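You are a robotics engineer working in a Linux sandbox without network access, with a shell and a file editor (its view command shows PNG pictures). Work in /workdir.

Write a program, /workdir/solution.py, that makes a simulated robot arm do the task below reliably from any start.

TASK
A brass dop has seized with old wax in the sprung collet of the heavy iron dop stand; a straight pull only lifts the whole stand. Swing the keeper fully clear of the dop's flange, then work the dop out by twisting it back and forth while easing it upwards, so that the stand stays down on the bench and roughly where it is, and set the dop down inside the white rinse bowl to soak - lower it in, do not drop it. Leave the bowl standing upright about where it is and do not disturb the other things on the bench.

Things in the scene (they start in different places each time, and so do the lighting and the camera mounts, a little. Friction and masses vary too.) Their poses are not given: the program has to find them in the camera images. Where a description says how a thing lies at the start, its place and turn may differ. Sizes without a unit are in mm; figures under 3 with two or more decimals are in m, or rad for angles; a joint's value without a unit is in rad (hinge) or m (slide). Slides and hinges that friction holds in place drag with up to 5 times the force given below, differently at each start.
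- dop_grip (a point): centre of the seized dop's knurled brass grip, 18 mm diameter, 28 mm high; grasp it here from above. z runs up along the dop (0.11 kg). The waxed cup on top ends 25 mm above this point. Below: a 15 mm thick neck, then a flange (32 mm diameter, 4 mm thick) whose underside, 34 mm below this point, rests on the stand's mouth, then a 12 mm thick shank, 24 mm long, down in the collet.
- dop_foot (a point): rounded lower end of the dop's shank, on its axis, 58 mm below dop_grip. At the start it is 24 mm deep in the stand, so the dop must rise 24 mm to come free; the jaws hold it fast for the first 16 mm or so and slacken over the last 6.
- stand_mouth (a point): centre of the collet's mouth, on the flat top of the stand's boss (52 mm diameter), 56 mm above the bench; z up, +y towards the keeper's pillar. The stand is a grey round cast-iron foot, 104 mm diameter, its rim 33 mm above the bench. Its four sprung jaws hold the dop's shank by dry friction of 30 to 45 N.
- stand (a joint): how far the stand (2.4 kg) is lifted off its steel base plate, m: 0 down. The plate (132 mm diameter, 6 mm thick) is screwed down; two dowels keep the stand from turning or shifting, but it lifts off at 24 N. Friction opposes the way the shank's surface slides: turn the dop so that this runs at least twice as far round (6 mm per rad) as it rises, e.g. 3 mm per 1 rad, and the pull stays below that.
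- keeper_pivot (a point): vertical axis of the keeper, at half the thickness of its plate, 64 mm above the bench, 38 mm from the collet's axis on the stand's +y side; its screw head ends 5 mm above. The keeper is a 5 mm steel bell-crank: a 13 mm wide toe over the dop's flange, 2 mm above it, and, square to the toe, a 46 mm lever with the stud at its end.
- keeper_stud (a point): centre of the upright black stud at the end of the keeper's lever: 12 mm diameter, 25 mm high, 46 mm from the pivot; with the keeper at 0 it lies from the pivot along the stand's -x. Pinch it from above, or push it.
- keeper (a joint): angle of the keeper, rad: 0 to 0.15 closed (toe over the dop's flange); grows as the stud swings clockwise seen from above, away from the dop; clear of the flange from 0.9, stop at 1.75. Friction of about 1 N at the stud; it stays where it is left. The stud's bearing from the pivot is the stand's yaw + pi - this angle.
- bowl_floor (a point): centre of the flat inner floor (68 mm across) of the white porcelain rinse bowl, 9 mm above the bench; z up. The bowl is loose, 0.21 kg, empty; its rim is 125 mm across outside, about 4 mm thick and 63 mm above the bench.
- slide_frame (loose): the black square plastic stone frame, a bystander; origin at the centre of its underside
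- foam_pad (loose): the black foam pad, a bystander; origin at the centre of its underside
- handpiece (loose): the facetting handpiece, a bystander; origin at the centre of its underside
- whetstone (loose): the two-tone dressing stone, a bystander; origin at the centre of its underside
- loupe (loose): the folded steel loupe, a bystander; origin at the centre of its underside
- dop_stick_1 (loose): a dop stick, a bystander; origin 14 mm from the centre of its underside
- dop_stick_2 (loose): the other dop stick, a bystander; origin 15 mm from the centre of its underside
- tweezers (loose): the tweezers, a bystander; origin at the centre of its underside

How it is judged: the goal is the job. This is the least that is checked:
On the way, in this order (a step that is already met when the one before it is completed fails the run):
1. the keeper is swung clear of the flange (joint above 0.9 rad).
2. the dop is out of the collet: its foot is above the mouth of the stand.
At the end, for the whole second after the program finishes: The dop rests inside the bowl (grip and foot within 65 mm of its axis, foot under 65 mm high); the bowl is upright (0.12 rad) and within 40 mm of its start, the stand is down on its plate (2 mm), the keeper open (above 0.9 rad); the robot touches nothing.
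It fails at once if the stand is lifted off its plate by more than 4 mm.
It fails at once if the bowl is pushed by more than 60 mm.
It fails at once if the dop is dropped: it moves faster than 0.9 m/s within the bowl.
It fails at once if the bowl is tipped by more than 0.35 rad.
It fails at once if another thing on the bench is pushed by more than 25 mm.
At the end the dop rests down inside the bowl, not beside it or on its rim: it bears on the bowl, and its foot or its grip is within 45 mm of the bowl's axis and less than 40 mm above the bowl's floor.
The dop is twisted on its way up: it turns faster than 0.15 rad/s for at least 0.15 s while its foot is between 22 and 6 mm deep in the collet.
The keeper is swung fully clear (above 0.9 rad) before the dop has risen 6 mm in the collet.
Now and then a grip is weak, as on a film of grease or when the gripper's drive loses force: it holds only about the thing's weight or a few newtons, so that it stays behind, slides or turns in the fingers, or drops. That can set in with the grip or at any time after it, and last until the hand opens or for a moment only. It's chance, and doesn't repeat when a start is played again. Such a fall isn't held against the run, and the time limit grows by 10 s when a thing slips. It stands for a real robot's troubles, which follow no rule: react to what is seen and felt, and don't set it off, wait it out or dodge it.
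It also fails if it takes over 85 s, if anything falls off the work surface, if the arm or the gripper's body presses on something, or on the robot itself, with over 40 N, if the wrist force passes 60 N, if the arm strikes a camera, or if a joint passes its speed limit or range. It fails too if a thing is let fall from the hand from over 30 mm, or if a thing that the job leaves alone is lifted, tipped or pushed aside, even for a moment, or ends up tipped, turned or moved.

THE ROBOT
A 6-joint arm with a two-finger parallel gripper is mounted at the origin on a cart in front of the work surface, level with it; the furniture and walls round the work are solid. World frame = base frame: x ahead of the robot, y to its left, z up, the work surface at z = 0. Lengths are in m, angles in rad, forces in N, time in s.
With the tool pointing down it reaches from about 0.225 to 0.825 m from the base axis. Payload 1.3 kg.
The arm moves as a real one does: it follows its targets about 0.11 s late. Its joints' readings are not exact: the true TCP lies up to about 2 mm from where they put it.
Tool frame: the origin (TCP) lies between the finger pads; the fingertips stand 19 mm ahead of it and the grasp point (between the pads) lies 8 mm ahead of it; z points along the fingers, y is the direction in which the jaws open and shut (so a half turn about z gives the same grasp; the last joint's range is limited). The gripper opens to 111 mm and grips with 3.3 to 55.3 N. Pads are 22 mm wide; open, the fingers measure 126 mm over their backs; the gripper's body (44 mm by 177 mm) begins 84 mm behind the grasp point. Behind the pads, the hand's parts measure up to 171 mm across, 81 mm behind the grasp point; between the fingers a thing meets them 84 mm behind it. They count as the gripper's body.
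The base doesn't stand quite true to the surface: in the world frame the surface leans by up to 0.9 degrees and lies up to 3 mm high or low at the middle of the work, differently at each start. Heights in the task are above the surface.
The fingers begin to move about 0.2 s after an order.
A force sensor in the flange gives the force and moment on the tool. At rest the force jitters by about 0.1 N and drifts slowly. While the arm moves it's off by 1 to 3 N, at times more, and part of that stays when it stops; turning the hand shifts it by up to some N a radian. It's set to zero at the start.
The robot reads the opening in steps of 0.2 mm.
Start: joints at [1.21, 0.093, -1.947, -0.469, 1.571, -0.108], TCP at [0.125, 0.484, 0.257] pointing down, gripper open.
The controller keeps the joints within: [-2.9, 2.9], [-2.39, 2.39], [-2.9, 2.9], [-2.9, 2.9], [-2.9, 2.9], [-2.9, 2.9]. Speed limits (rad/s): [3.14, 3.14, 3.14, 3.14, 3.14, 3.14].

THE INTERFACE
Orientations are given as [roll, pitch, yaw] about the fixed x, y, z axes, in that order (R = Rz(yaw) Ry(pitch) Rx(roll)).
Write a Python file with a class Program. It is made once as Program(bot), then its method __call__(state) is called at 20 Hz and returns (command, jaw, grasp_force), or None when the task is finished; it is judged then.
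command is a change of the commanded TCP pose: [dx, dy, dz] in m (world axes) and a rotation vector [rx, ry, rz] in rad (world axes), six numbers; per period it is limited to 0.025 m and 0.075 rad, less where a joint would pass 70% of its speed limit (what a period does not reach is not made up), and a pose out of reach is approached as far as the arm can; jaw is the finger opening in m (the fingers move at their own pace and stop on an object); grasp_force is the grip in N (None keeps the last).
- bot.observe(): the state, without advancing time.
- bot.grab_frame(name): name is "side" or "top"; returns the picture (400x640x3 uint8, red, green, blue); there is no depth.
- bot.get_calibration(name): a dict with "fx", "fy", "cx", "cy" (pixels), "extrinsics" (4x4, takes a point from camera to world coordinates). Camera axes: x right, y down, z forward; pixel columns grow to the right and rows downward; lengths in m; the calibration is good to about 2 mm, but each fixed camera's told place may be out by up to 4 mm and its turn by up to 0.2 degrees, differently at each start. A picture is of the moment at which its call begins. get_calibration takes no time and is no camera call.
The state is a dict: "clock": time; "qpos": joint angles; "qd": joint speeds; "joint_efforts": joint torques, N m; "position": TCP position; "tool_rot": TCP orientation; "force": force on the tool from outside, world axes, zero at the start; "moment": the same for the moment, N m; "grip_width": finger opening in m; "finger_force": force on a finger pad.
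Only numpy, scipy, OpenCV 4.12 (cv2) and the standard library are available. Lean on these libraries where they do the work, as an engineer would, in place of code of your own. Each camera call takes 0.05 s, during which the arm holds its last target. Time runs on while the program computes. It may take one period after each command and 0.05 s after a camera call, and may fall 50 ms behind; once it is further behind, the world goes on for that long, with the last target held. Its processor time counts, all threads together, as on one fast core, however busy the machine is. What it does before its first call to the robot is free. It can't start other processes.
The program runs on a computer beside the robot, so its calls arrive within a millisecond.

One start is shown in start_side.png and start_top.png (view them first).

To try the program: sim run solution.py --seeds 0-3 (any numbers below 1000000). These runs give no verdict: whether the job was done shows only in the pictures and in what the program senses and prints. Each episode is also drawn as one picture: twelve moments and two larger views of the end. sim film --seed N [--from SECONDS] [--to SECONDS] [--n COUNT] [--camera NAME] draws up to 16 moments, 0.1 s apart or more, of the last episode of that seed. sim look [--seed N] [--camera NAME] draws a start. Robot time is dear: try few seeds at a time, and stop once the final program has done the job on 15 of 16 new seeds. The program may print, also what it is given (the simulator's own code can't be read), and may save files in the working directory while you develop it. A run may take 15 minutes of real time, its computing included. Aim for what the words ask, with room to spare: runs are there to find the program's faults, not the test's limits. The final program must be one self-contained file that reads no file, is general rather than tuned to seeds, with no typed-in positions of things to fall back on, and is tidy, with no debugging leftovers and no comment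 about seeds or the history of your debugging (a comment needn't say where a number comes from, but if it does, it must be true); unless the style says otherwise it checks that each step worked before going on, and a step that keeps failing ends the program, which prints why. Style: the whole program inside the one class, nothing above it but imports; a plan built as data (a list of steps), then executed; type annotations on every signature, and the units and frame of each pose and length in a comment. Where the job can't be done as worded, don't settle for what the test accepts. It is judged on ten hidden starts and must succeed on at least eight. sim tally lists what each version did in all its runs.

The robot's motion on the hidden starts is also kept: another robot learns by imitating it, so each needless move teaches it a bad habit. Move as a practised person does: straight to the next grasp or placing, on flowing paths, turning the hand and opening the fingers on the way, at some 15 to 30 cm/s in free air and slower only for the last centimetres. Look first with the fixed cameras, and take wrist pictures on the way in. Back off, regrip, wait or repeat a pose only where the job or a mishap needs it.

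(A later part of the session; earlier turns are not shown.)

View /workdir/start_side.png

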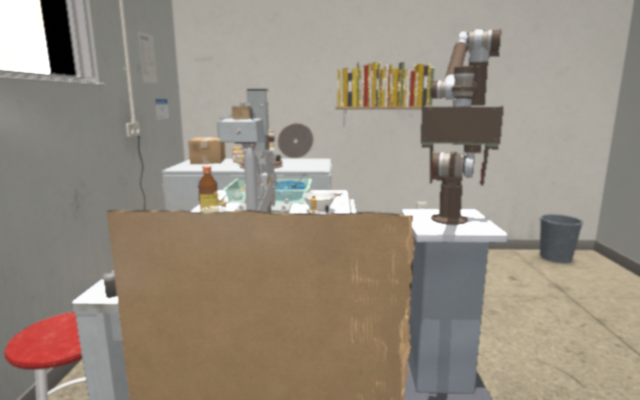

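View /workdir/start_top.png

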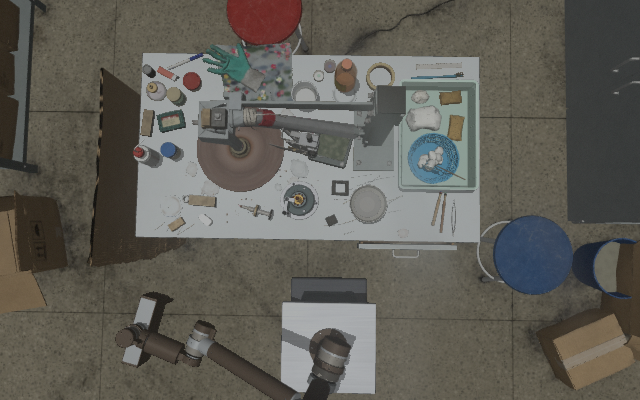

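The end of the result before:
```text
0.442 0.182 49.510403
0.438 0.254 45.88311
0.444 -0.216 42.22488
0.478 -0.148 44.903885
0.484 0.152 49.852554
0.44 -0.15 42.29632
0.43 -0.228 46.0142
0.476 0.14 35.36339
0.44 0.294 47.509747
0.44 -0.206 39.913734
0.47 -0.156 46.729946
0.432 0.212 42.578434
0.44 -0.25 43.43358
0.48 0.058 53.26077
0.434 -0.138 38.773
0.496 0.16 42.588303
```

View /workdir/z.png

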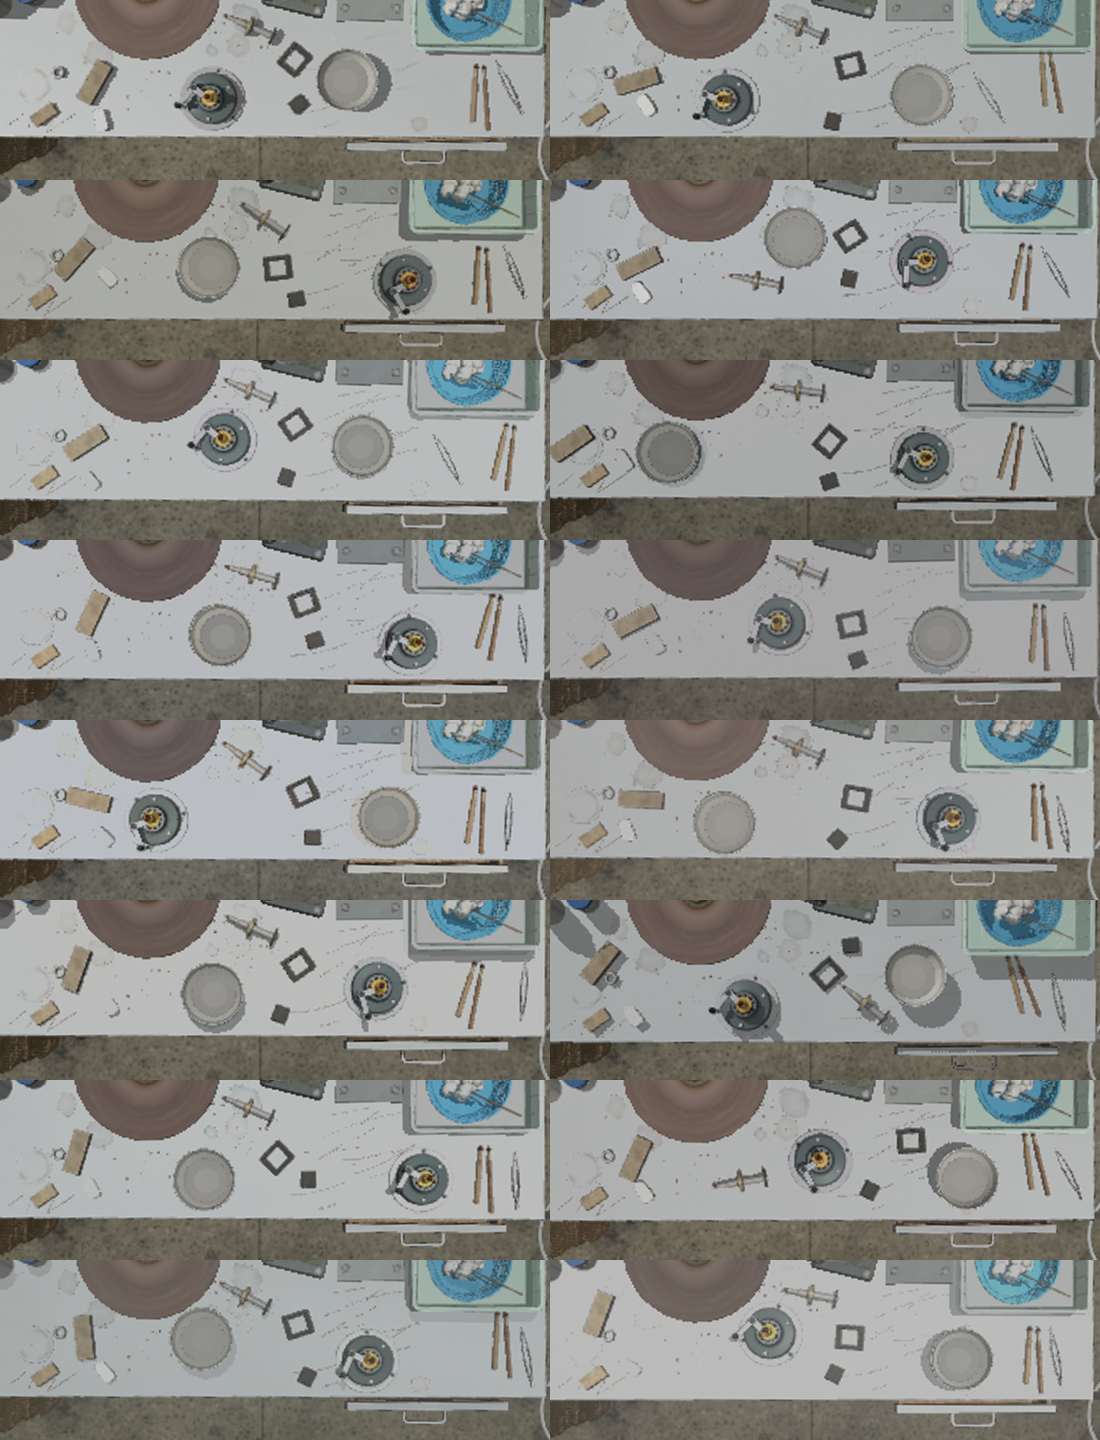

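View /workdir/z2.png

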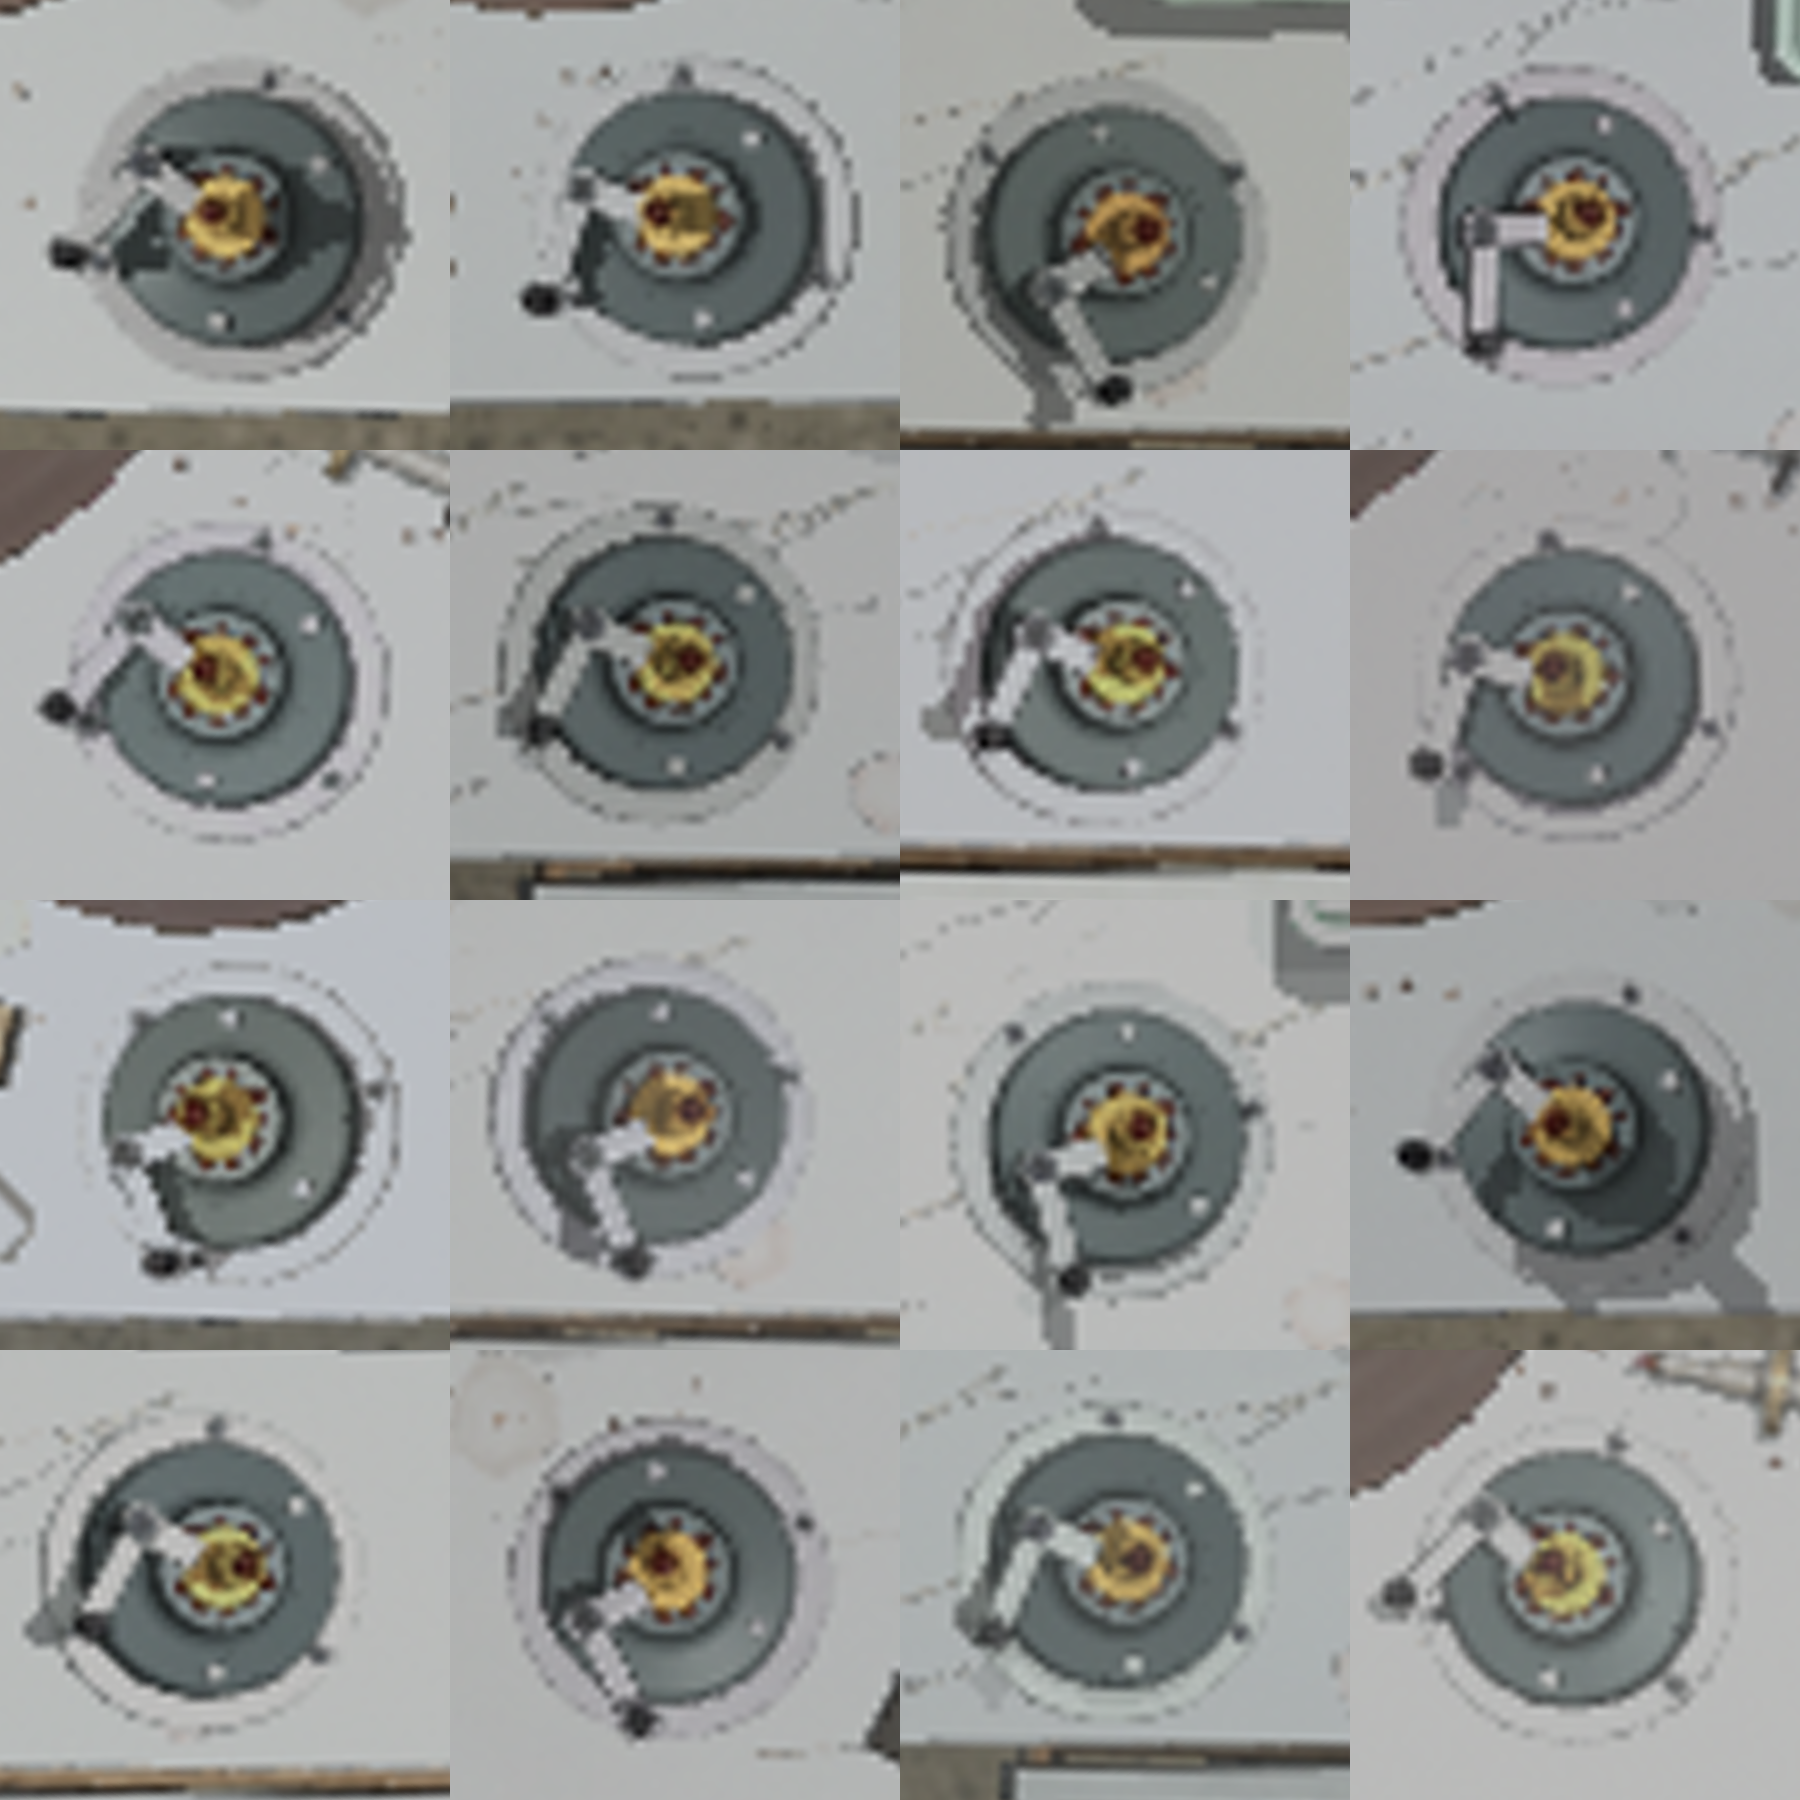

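```bash
cd /workdir; cat > vis.py <<'E'
import cv2, numpy as np
from scipy.optimize import least_squares
class V:
    def project(self, p):
        E=self.cal['extrinsics']; q=(np.asarray(p)-E[:3,3])@E[:3,:3]
        return np.stack([self.cal['fx']*q[...,0]/q[...,2]+self.cal['cx'], self.cal['fy']*q[...,1]/q[...,2]+self.cal['cy']],-1)
    def overhead(self,img,z):
        xs=np.arange(.25,.70,.002); ys=np.arange(-.55,.55,.002)
        g=np.stack(np.meshgrid(xs,ys,[z],indexing='ij'),-1)[:,:,0]
        return cv2.remap(img.astype('f4'),self.project(g).astype('f4'),None,cv2.INTER_LINEAR),g[...,:2]
    def ring(self,a,b):
        n=int(b/.002)+1; r=np.hypot(*np.mgrid[-n:n+1,-n:n+1])*.002
        k=((r>=a)&(r<=b)).astype('f4'); return k/k.sum()
    def brass(self,v):
        return np.clip((np.minimum(v[...,0],1.2*v[...,1])-v[...,2])/(v.max(-1)+20)-.2,0,None)
    def find_stand(self,img):
        v,g=self.overhead(img,.05); grey=v.mean(-1)
        m=lambda a,lo,hi: cv2.filter2D(a,-1,self.ring(lo,hi))
        br=self.brass(v)
        score=(m(br,0,.016)-2*m(br,.028,.05)).clip(0)*(1-m(grey,.03,.047)/m(grey,.057,.072)).clip(0)
        i=np.unravel_index(score.argmax(),score.shape); xy=g[i]
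        s2=score.copy(); s2[np.linalg.norm(g-xy,axis=-1)<.05]=0
        self.dbg=(score.max(),s2.max())
        model=self.stand_model(img,xy)
        yaws=np.arange(-np.pi,np.pi,.15)
        yaw=min(yaws,key=lambda a:np.abs(model([*xy,a,.07])).sum())
        fit=least_squares(model,[*xy,yaw,.07],x_scale=[.001,.001,.03,.03],loss='soft_l1',f_scale=12,max_nfev=15,xtol=1e-4,ftol=1e-4)
        self.model=model
        return fit.x
    def stand_model(self,img,xy):
        u,v=np.rint(self.project([*xy,.05])).astype(int)
        du,dv=np.mgrid[-25:26,-25:26]; keep=np.hypot(du,dv)<25.5
        U,W=u+du[keep],v+dv[keep]; self.UW=U,W
        seen=img[W,U].astype(float); E=self.cal['extrinsics']
        rays=np.stack([(U-self.cal['cx'])/self.cal['fx'],(W-self.cal['cy'])/self.cal['fy'],np.ones(len(U))],-1)@E[:3,:3].T
        slope=(rays[:,0]+1j*rays[:,1])/rays[:,2]; eye=E[0,3]+1j*E[1,3]
        px=E[2,3]/self.cal['fx']
        def rod(a,za,b,zb,r):
            pa=eye+slope*(za-E[2,3])-a; pb=eye+slope*(zb-E[2,3])-b; d=pa-pb
            t=np.clip((pa*d.conj()).real/(abs(d)**2+1e-12),0,1)
            return np.clip(.5+(r-abs(pa-t*d))/(1.3*px),0,1)
        def res(p,draw=False):
            c=p[0]+1j*p[1]; pivot=c+.038j*np.exp(1j*p[2]); lever=-np.exp(1j*(p[2]-p[3])); stud=pivot+.046*lever
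            L=[rod(c,.006,c,.006,.066),rod(c,.01,c,.033,.052),rod(c,.04,c,.056,.0275),rod(c,.056,c,.056,.024),rod(c,.06,c,.06,.0195),rod(c,.06,c,.06,.016),
               np.maximum(rod(pivot,.066,stud,.066,.0055),rod(pivot,.066,pivot+.021j*lever,.066,.0065)),
               rod(pivot,.069,pivot,.069,.0055),rod(stud,.067,stud,.091,.006),rod(c,.076,c,.11,.009),rod(c,.115,c,.115,.006)]
            free=np.ones(len(U)); A=[]
            for l in L[::-1]:
                A.append(l*free); free=free*(1-l)
            A=np.stack(A+[free],1)
            col=np.linalg.solve(A.T@A+1e-3*np.eye(A.shape[1]),A.T@seen)
            if draw: return A@col
            return (A@col-seen).ravel()
        return res
    def find_bowl(self,img,stand):
        v,g=self.overhead(img,.063); grey=np.log(v.mean(-1)+5)
        gx,gy=cv2.Sobel(grey,-1,0,1)/8,cv2.Sobel(grey,-1,1,0)/8
        mag=np.hypot(gx,gy); w=np.minimum(mag,.03)/.03/(mag**2+1e-9)
        k=self.ring(.0595,.0645); n=len(k)//2; a=np.arctan2(*np.mgrid[-n:n+1,-n:n+1][::-1])
        score=cv2.filter2D(w*(gx*gx-gy*gy),-1,k*np.cos(2*a))+cv2.filter2D(w*2*gx*gy,-1,k*np.sin(2*a))
        tint=cv2.filter2D(np.ptp(v,axis=-1)/(v.max(-1)+1),-1,self.ring(0,.05))
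        score[(tint>.2)|(np.linalg.norm(g-stand,axis=-1)<.11)]=0
        i=np.unravel_index(score.argmax(),score.shape); xy=g[i]
        s2=score.copy(); s2[np.linalg.norm(g-xy,axis=-1)<.012]=0
        self.dbg+=(score.max(),s2.max(),tint[i])
        wt=(score-.7*score.max()).clip(0)*(np.linalg.norm(g-xy,axis=-1)<.008)
        return (g*wt[...,None]).sum((0,1))/wt.sum()
if __name__=='__main__':
    import pickle,glob,time
    np.set_printoptions(precision=4,suppress=True)
    S=[]
    for f in sorted(glob.glob('data/p*.pkl')):
        v=V(); v.cal,im=pickle.load(open(f,'rb'))['top']; im=im[0]
        t=time.process_time(); p=v.find_stand(im); b=v.find_bowl(im,p[:2]); print(p,b,np.array(v.dbg),round(time.process_time()-t,2))
        d=im.copy(); U,W=v.UW; d[W,U]=v.model(p,True).clip(0,255)
        u,w=np.rint(v.project([*p[:2],.05])).astype(int); bu,bw=np.rint(v.project([*b,.063])).astype(int)
        z=lambda a,u,w:cv2.resize(a[w-26:w+26,u-26:u+26,::-1],None,fx=4,fy=4,interpolation=cv2.INTER_CUBIC)
        B=z(im,bu,bw)
        for a in np.arange(0,6.28,.2):
            q=(v.project([b[0]+.0625*np.cos(a),b[1]+.0625*np.sin(a),.063])-[bu-26,bw-26]+.5)*4-.5
            cv2.circle(B,tuple(np.rint(q).astype(int).tolist()),1,(0,0,255),-1)
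        S.append(np.hstack([z(im,u,w),z(d,u,w),B]))
    S+=[S[0]*0]*2
    cv2.imwrite('z.png',np.vstack([np.hstack(S[i:i+3]) for i in range(0,18,3)]))
E
OMP_NUM_THREADS=1 python3 vis.py
```

View /workdir/z.png

```text
[ 0.4453  0.1786 -0.5249  0.1872] [ 0.4802 -0.0953] [0.0816 0.0049 0.785  0.6467 0.0575] 0.5
[ 0.4418  0.2516 -0.2522  0.0986] [ 0.4493 -0.1451] [0.0807 0.0028 0.6272 0.4622 0.0458] 0.71
[ 0.4399 -0.2145  0.1825  0.1483] [0.4596 0.1869] [0.0616 0.0037 0.7453 0.5308 0.0804] 0.68
[ 0.4803 -0.148   0.1359  0.1262] [0.5235 0.1087] [0.0729 0.0036 0.6747 0.387  0.0337] 0.67
[ 0.4838  0.1543 -0.5847  0.136 ] [ 0.4655 -0.1231] [0.07   0.0041 0.7666 0.4567 0.0264] 0.63
[ 0.4453 -0.1493 -0.3773  0.0541] [0.4551 0.3575] [0.0709 0.0033 0.7753 0.5712 0.0305] 0.63
[ 0.435  -0.2264 -0.3068  0.1038] [0.4518 0.1626] [0.0587 0.0061 0.7463 0.5139 0.0294] 0.59
[ 0.4758  0.1439 -0.1909  0.156 ] [ 0.4371 -0.176 ] [0.0387 0.0015 0.7451 0.5998 0.0263] 0.63
[0.4424 0.2962 0.3847 0.0304] [ 0.4458 -0.1756] [0.07   0.0069 0.7747 0.5172 0.0267] 0.64
[ 0.4446 -0.2025  0.4891  0.0742] [0.4372 0.2531] [0.0505 0.0015 0.66   0.5669 0.0539] 0.64
[ 0.4659 -0.1566  0.3669  0.1017] [0.4413 0.1716] [0.0711 0.007  0.6567 0.6378 0.0384] 0.61
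[ 0.4256  0.2071 -0.6572  0.2105] [ 0.489  -0.1295] [0.076  0.0045 0.7023 0.4779 0.0489] 0.78
[ 0.4432 -0.2488 -0.4484  0.0164] [0.4411 0.1925] [0.06   0.0053 0.8192 0.5148 0.0331] 0.69
[0.4823 0.0613 0.5771 0.1005] [ 0.445 -0.232] [0.0742 0.0052 0.743  0.7315 0.0565] 0.69
[ 0.4395 -0.1378 -0.3523  0.0544] [0.4851 0.1974] [0.0493 0.0003 0.6463 0.5523 0.0328] 0.62
[ 0.4965  0.1644 -0.6368  0.1511] [ 0.4405 -0.2072] [0.0341 0.0008 0.6078 0.604  0.0325] 0.63
```

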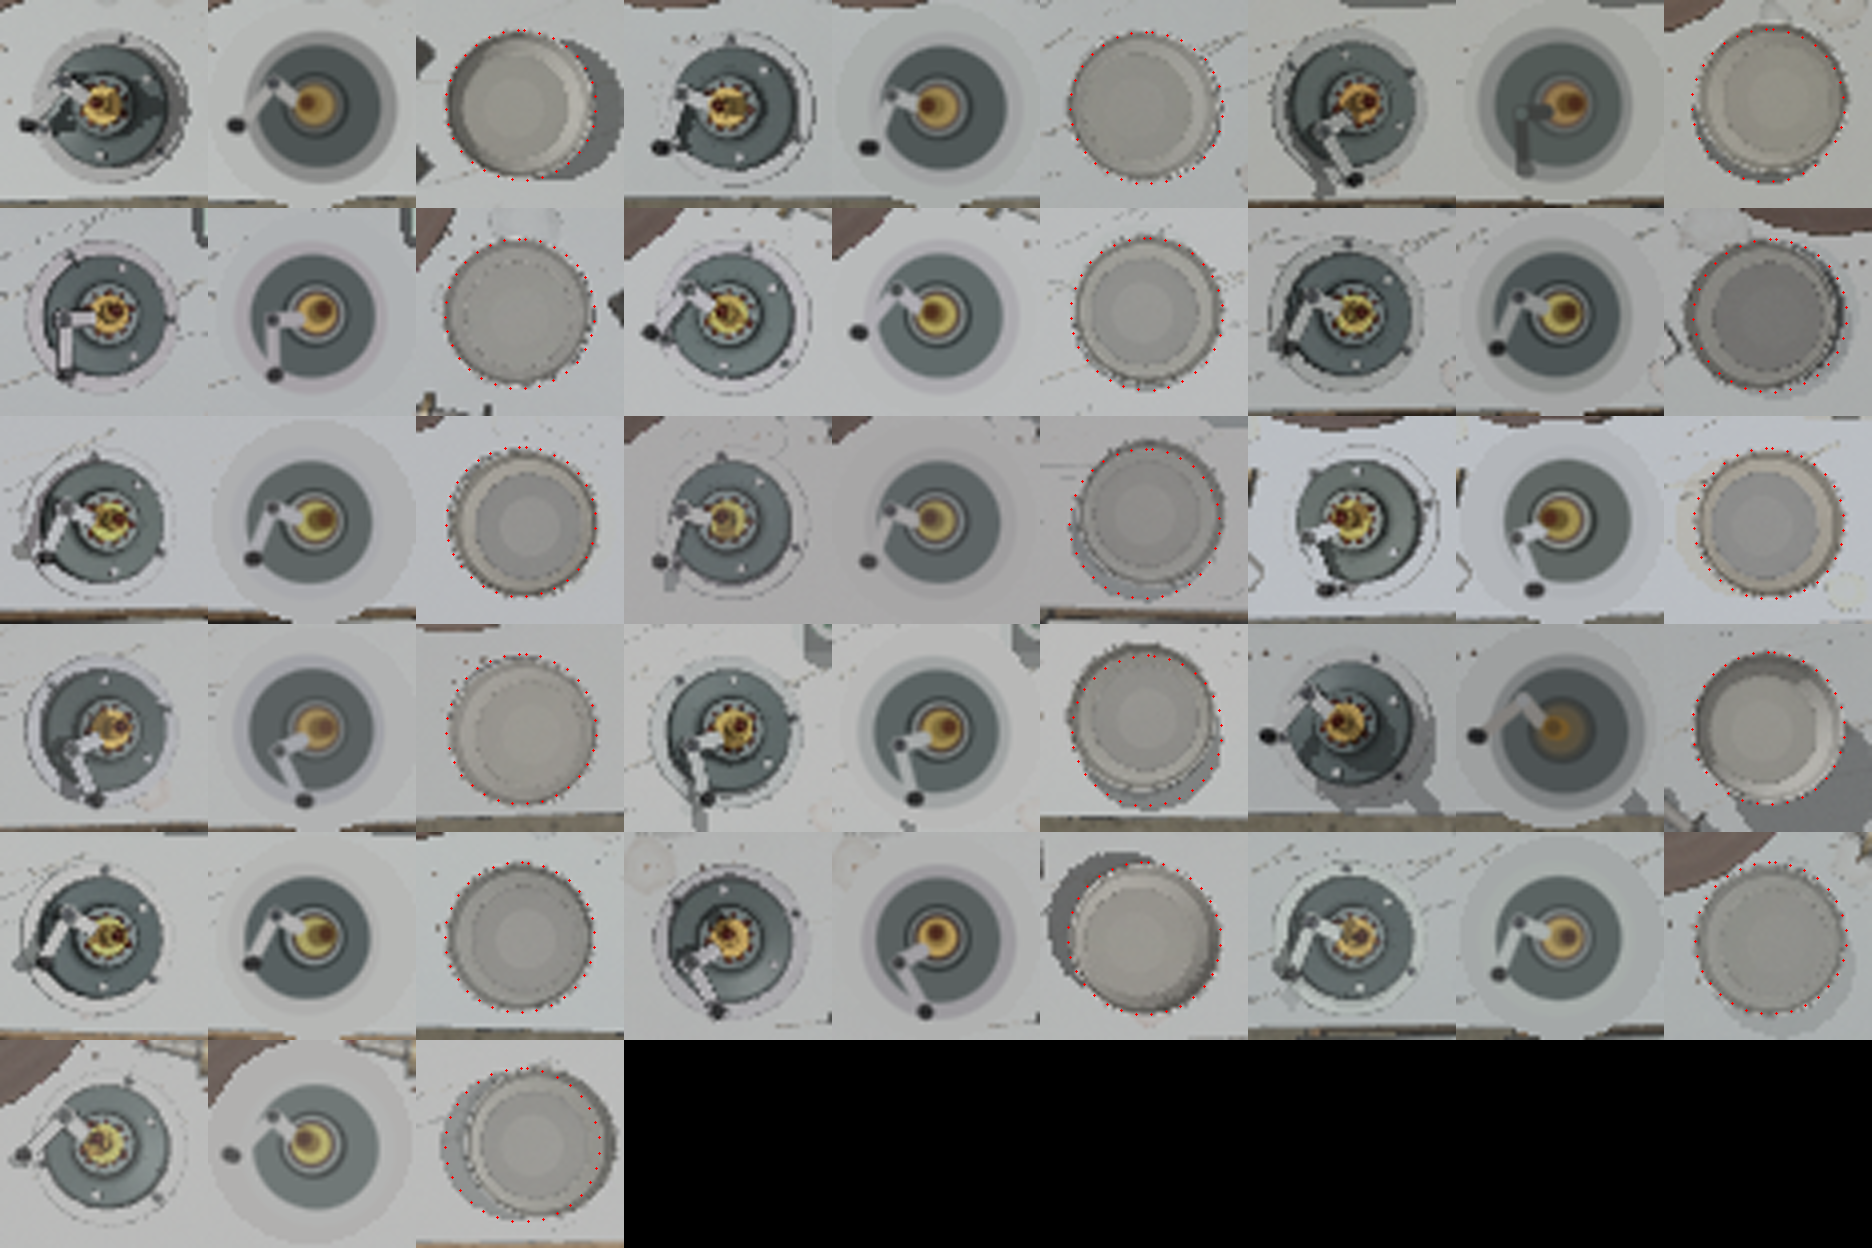

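```bash
cd /workdir; cat > b.py <<'E'
from vis import *
import pickle,glob
S=[];C=[]
for f in sorted(glob.glob('data/p*.pkl')):
    v=V(); v.cal,im=pickle.load(open(f,'rb'))['top']; im=im[0]
    p=v.find_stand(im); b=v.find_bowl(im,p[:2])
    u,w=np.rint(v.project([*b,.063])).astype(int)
    a=im[w-26:w+26,u-26:u+26].astype('f4')
    z=lambda a:cv2.resize(a.clip(0,255).astype('u1'),None,fx=6,fy=6,interpolation=cv2.INTER_NEAREST)
    g=a.mean(-1); bh=cv2.morphologyEx(g,cv2.MORPH_BLACKHAT,np.ones((3,3),'u1'))
    ch=(a[...,0]-a[...,2])/g; ch=128+(ch-np.median(ch))*1500
    S.append(np.hstack([z((a[...,::-1]-60)*1.8),z(np.dstack([bh*8]*3)),z(np.dstack([ch]*3))]))
cv2.imwrite('z.png',np.vstack([np.hstack([S[a],S[b]]) for a,b in [(0,2),(5,7),(8,10),(11,13),(14,15)]]))
E
python3 b.py
```

View /workdir/z.png

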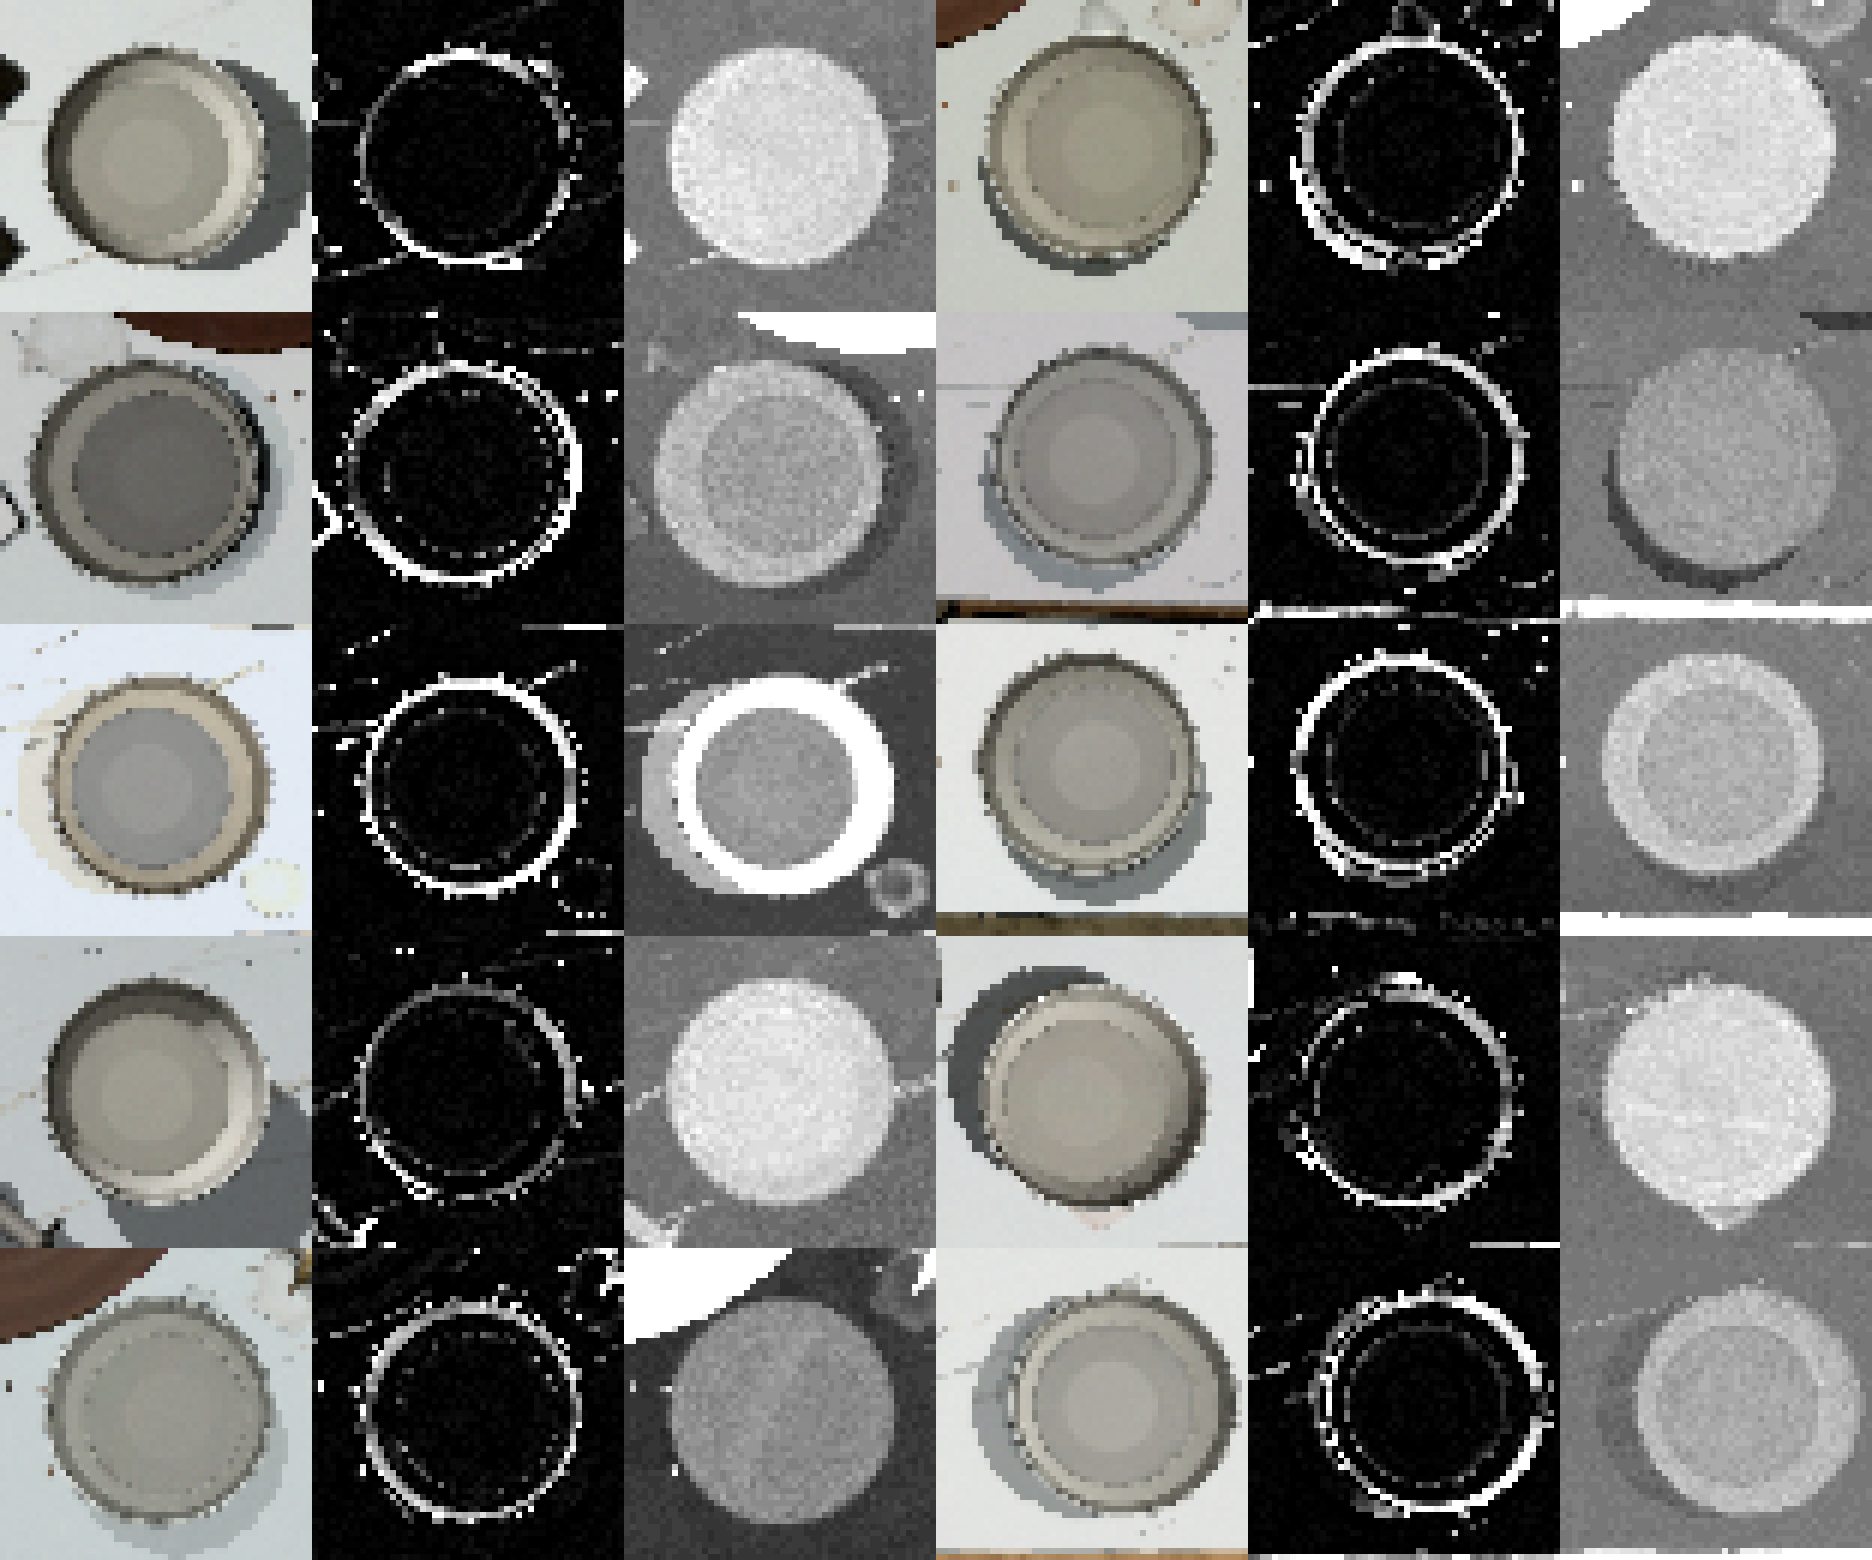

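```bash
cd /workdir; python3 - <<'E'
s=open('vis.py').read()
a=s.index("        model=self.stand_model(img,xy)"); b=s.index("if __name__")
s=s[:a]+'''        # centre
        wax=((v[...,0]-v[...,2])/(v[...,0]+20)>.3)&(np.linalg.norm(g-xy,axis=-1)<.03)
        grey0=img.mean(-1).astype('f4')
        yaws=np.arange(-np.pi,np.pi,.04)
        def at(pts,z): 
            uv=self.project(np.stack([pts.real,pts.imag,np.full(pts.shape,z)],-1)).astype('f4')
            return cv2.remap(grey0,uv,None,cv2.INTER_LINEAR)
        c=complex(*xy); turn=np.exp(1j*yaws)[:,None]
        toe=at(c+turn*np.array([.016j,.022j,.028j,.038j-.011,.038j-.018,.038j-.025]),.066).mean(1)
        stud=at(c+turn*(.038j-.046*np.exp(-1j*np.array([0,.075,.15]))),.08).min(1)
        yaw=yaws[np.argmax(toe-.3*stud)]
        model=self.stand_model(img,xy,yaw)
        fit=least_squares(model,[*xy,yaw,.07],x_scale=[.001,.001,.03,.03],loss='soft_l1',f_scale=15,max_nfev=8,xtol=1e-3,ftol=1e-3)
        self.model=model; self.dbg+=(yaw-fit.x[2],fit.nfev)
        return fit.x
    def stand_model(self,img,xy,yaw):
        u,v=np.rint(self.project([*xy,.05])).astype(int)
        U,W=np.mgrid[u-26:u+27,v-26:v+27].reshape(2,-1)
        E=self.cal['extrinsics']
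        rays=np.stack([(U-self.cal['cx'])/self.cal['fx'],(W-self.cal['cy'])/self.cal['fy'],np.ones(len(U))],-1)@E[:3,:3].T
        slope=(rays[:,0]+1j*rays[:,1])/rays[:,2]; eye=E[0,3]+1j*E[1,3]
        px=E[2,3]/self.cal['fx']
        def rod(a,za,b,zb,r):
            pa=eye+slope*(za-E[2,3])-a; pb=eye+slope*(zb-E[2,3])-b; d=pa-pb
            t=np.clip((pa*d.conj()).real/(abs(d)**2+1e-12),0,1)
            return np.clip(.5+(r-abs(pa-t*d))/(1.3*px),0,1)
        c=complex(*xy); pivot=c+.038j*np.exp(1j*yaw); stud=pivot-.046*np.exp(1j*(yaw-.07))
        keep=(rod(c,.05,c,.05,.034)+rod(pivot,.066,stud,.08,.014))>.5
        U,W,slope=U[keep],W[keep],slope[keep]; self.UW=U,W
        seen=img[W,U].astype(float)
        def res(p,draw=False):
            c=p[0]+1j*p[1]; pivot=c+.038j*np.exp(1j*p[2]); lever=-np.exp(1j*(p[2]-p[3])); stud=pivot+.046*lever
            L=[rod(c,.01,c,.033,.052),rod(c,.04,c,.056,.0275),rod(c,.056,c,.056,.024),rod(c,.06,c,.06,.0195),rod(c,.06,c,.06,.016),
               np.maximum(rod(pivot,.066,stud,.066,.0055),rod(pivot,.066,pivot+.021j*lever,.066,.0065)),
               rod(pivot,.069,pivot,.069,.0055),rod(stud,.067,stud,.091,.006),rod(c,.076,c,.11,.009),rod(c,.115,c,.115,.006)]
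            free=np.ones(len(U)); A=[]
            for l in L[::-1]:
                A.append(l*free); free=free*(1-l)
            A=np.stack(A+[free],1)
            col=np.linalg.solve(A.T@A+1e-3*np.eye(A.shape[1]),A.T@seen)
            if draw: return A@col
            e=A@col-seen; m=e.mean(1,keepdims=True)
            return (2*e-m).ravel()
        return res
    def find_bowl(self,img,stand):
        v,g=self.overhead(img,.06); grey=v.mean(-1)+5
        warm=cv2.GaussianBlur((v[...,0]-v[...,2])/grey,(0,0),1)
        gx,gy=cv2.Sobel(warm,-1,0,1)/8,cv2.Sobel(warm,-1,1,0)/8
        w=1/np.maximum(np.hypot(gx,gy),.006)
        k=self.ring(.060,.065); n=len(k)//2; a=np.arctan2(*np.mgrid[-n:n+1,-n:n+1][::-1])
        score=-cv2.filter2D(w*gx,-1,k*np.cos(a))-cv2.filter2D(w*gy,-1,k*np.sin(a))
        line=np.minimum(cv2.morphologyEx(grey,cv2.MORPH_BLACKHAT,np.ones((5,5)))/grey/.08,1)
        s1=score.copy()
        score+=cv2.filter2D(line,-1,self.ring(.058,.062))-cv2.filter2D(line,-1,self.ring(0,.05))
        score[np.linalg.norm(g-stand,axis=-1)<.11]=0
        i=np.unravel_index(score.argmax(),score.shape); xy=g[i]
        s2=score.copy(); s2[np.linalg.norm(g-xy,axis=-1)<.012]=0
        self.dbg+=(score.max(),s1[i],s2.max())
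        wt=(score-.8*score.max()).clip(0)*(np.linalg.norm(g-xy,axis=-1)<.008)
        return (g*wt[...,None]).sum((0,1))/wt.sum()
'''+s[b:]
s=s.replace("suppress=True","suppress=True,linewidth=200")
open('vis.py','w').write(s)
E
OMP_NUM_THREADS=1 python3 vis.py
```

View /workdir/z.png

```text
[ 0.4451  0.1816 -0.5692  0.0899] [ 0.4808 -0.096 ] [ 0.0816  0.0049 -0.0524  4.      1.5582  0.9837  0.6494] 0.62
[ 0.442   0.2531 -0.2592  0.06  ] [ 0.4503 -0.143 ] [ 0.0807  0.0028 -0.0024  5.      1.6693  0.9905  0.5789] 0.63
[ 0.441  -0.2161  0.6393  0.1215] [0.4642 0.1844] [ 0.0616  0.0037 -0.0609  6.      1.6746  0.9446  0.6099] 0.46
[ 0.4801 -0.1482  0.1271  0.1198] [0.5248 0.111 ] [ 0.0729  0.0036 -0.0687  5.      1.6294  0.9844  0.5561] 0.49
[ 0.484   0.1547 -0.5871  0.123 ] [ 0.4685 -0.1245] [ 0.07    0.0041 -0.0345  4.      1.6735  0.9461  0.5749] 0.53
[ 0.4449 -0.15   -0.3881  0.0535] [0.4553 0.3648] [ 0.0709  0.0033 -0.0335  6.      1.7329  0.9383  0.571 ] 0.49
[ 0.4346 -0.2277 -0.3099  0.1265] [0.4502 0.1605] [ 0.0587  0.0061 -0.0317  4.      1.6899  0.9846  0.8366] 0.58
[ 0.4765  0.1443 -0.1798  0.1563] [ 0.4457 -0.1813] [ 0.0387  0.0015 -0.0018  6.      1.4934  0.8105  0.6076] 0.47
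[0.4423 0.2969 0.3886 0.0189] [ 0.4461 -0.1768] [0.07   0.0069 0.1098 6.     1.5933 0.9581 0.7964] 0.5
[ 0.4442 -0.2043  0.452   0.0757] [0.435  0.2524] [0.0505 0.0015 0.0464 5.     1.6332 0.9463 0.5804] 0.51
[ 0.4666 -0.1566  0.3809  0.1185] [0.4517 0.176 ] [ 0.0711  0.007  -0.0425  4.      1.6442  0.9872  0.6483] 0.51
[ 0.4312  0.2129 -0.6519  0.0462] [ 0.4883 -0.1303] [ 0.076   0.0045 -0.0497  4.      1.4703  0.9566  0.5687] 0.51
[ 0.443  -0.2492 -0.449   0.0224] [0.441  0.1929] [0.06   0.0053 0.0274 6.     1.5937 0.98   0.6068] 0.54
[0.4816 0.061  0.5583 0.0785] [ 0.4451 -0.2314] [0.0742 0.0052 0.0201 5.     1.5351 0.9267 0.6939] 0.57
[ 0.4396 -0.1385 -0.3491  0.0702] [0.4824 0.198 ] [0.0493 0.0003 0.0075 4.     1.6278 0.9619 0.5852] 0.59
[ 0.4966  0.1642 -0.6336  0.1502] [ 0.4426 -0.221 ] [0.0341 0.0008 0.012  4.     1.5609 0.9579 0.5578] 0.53
```

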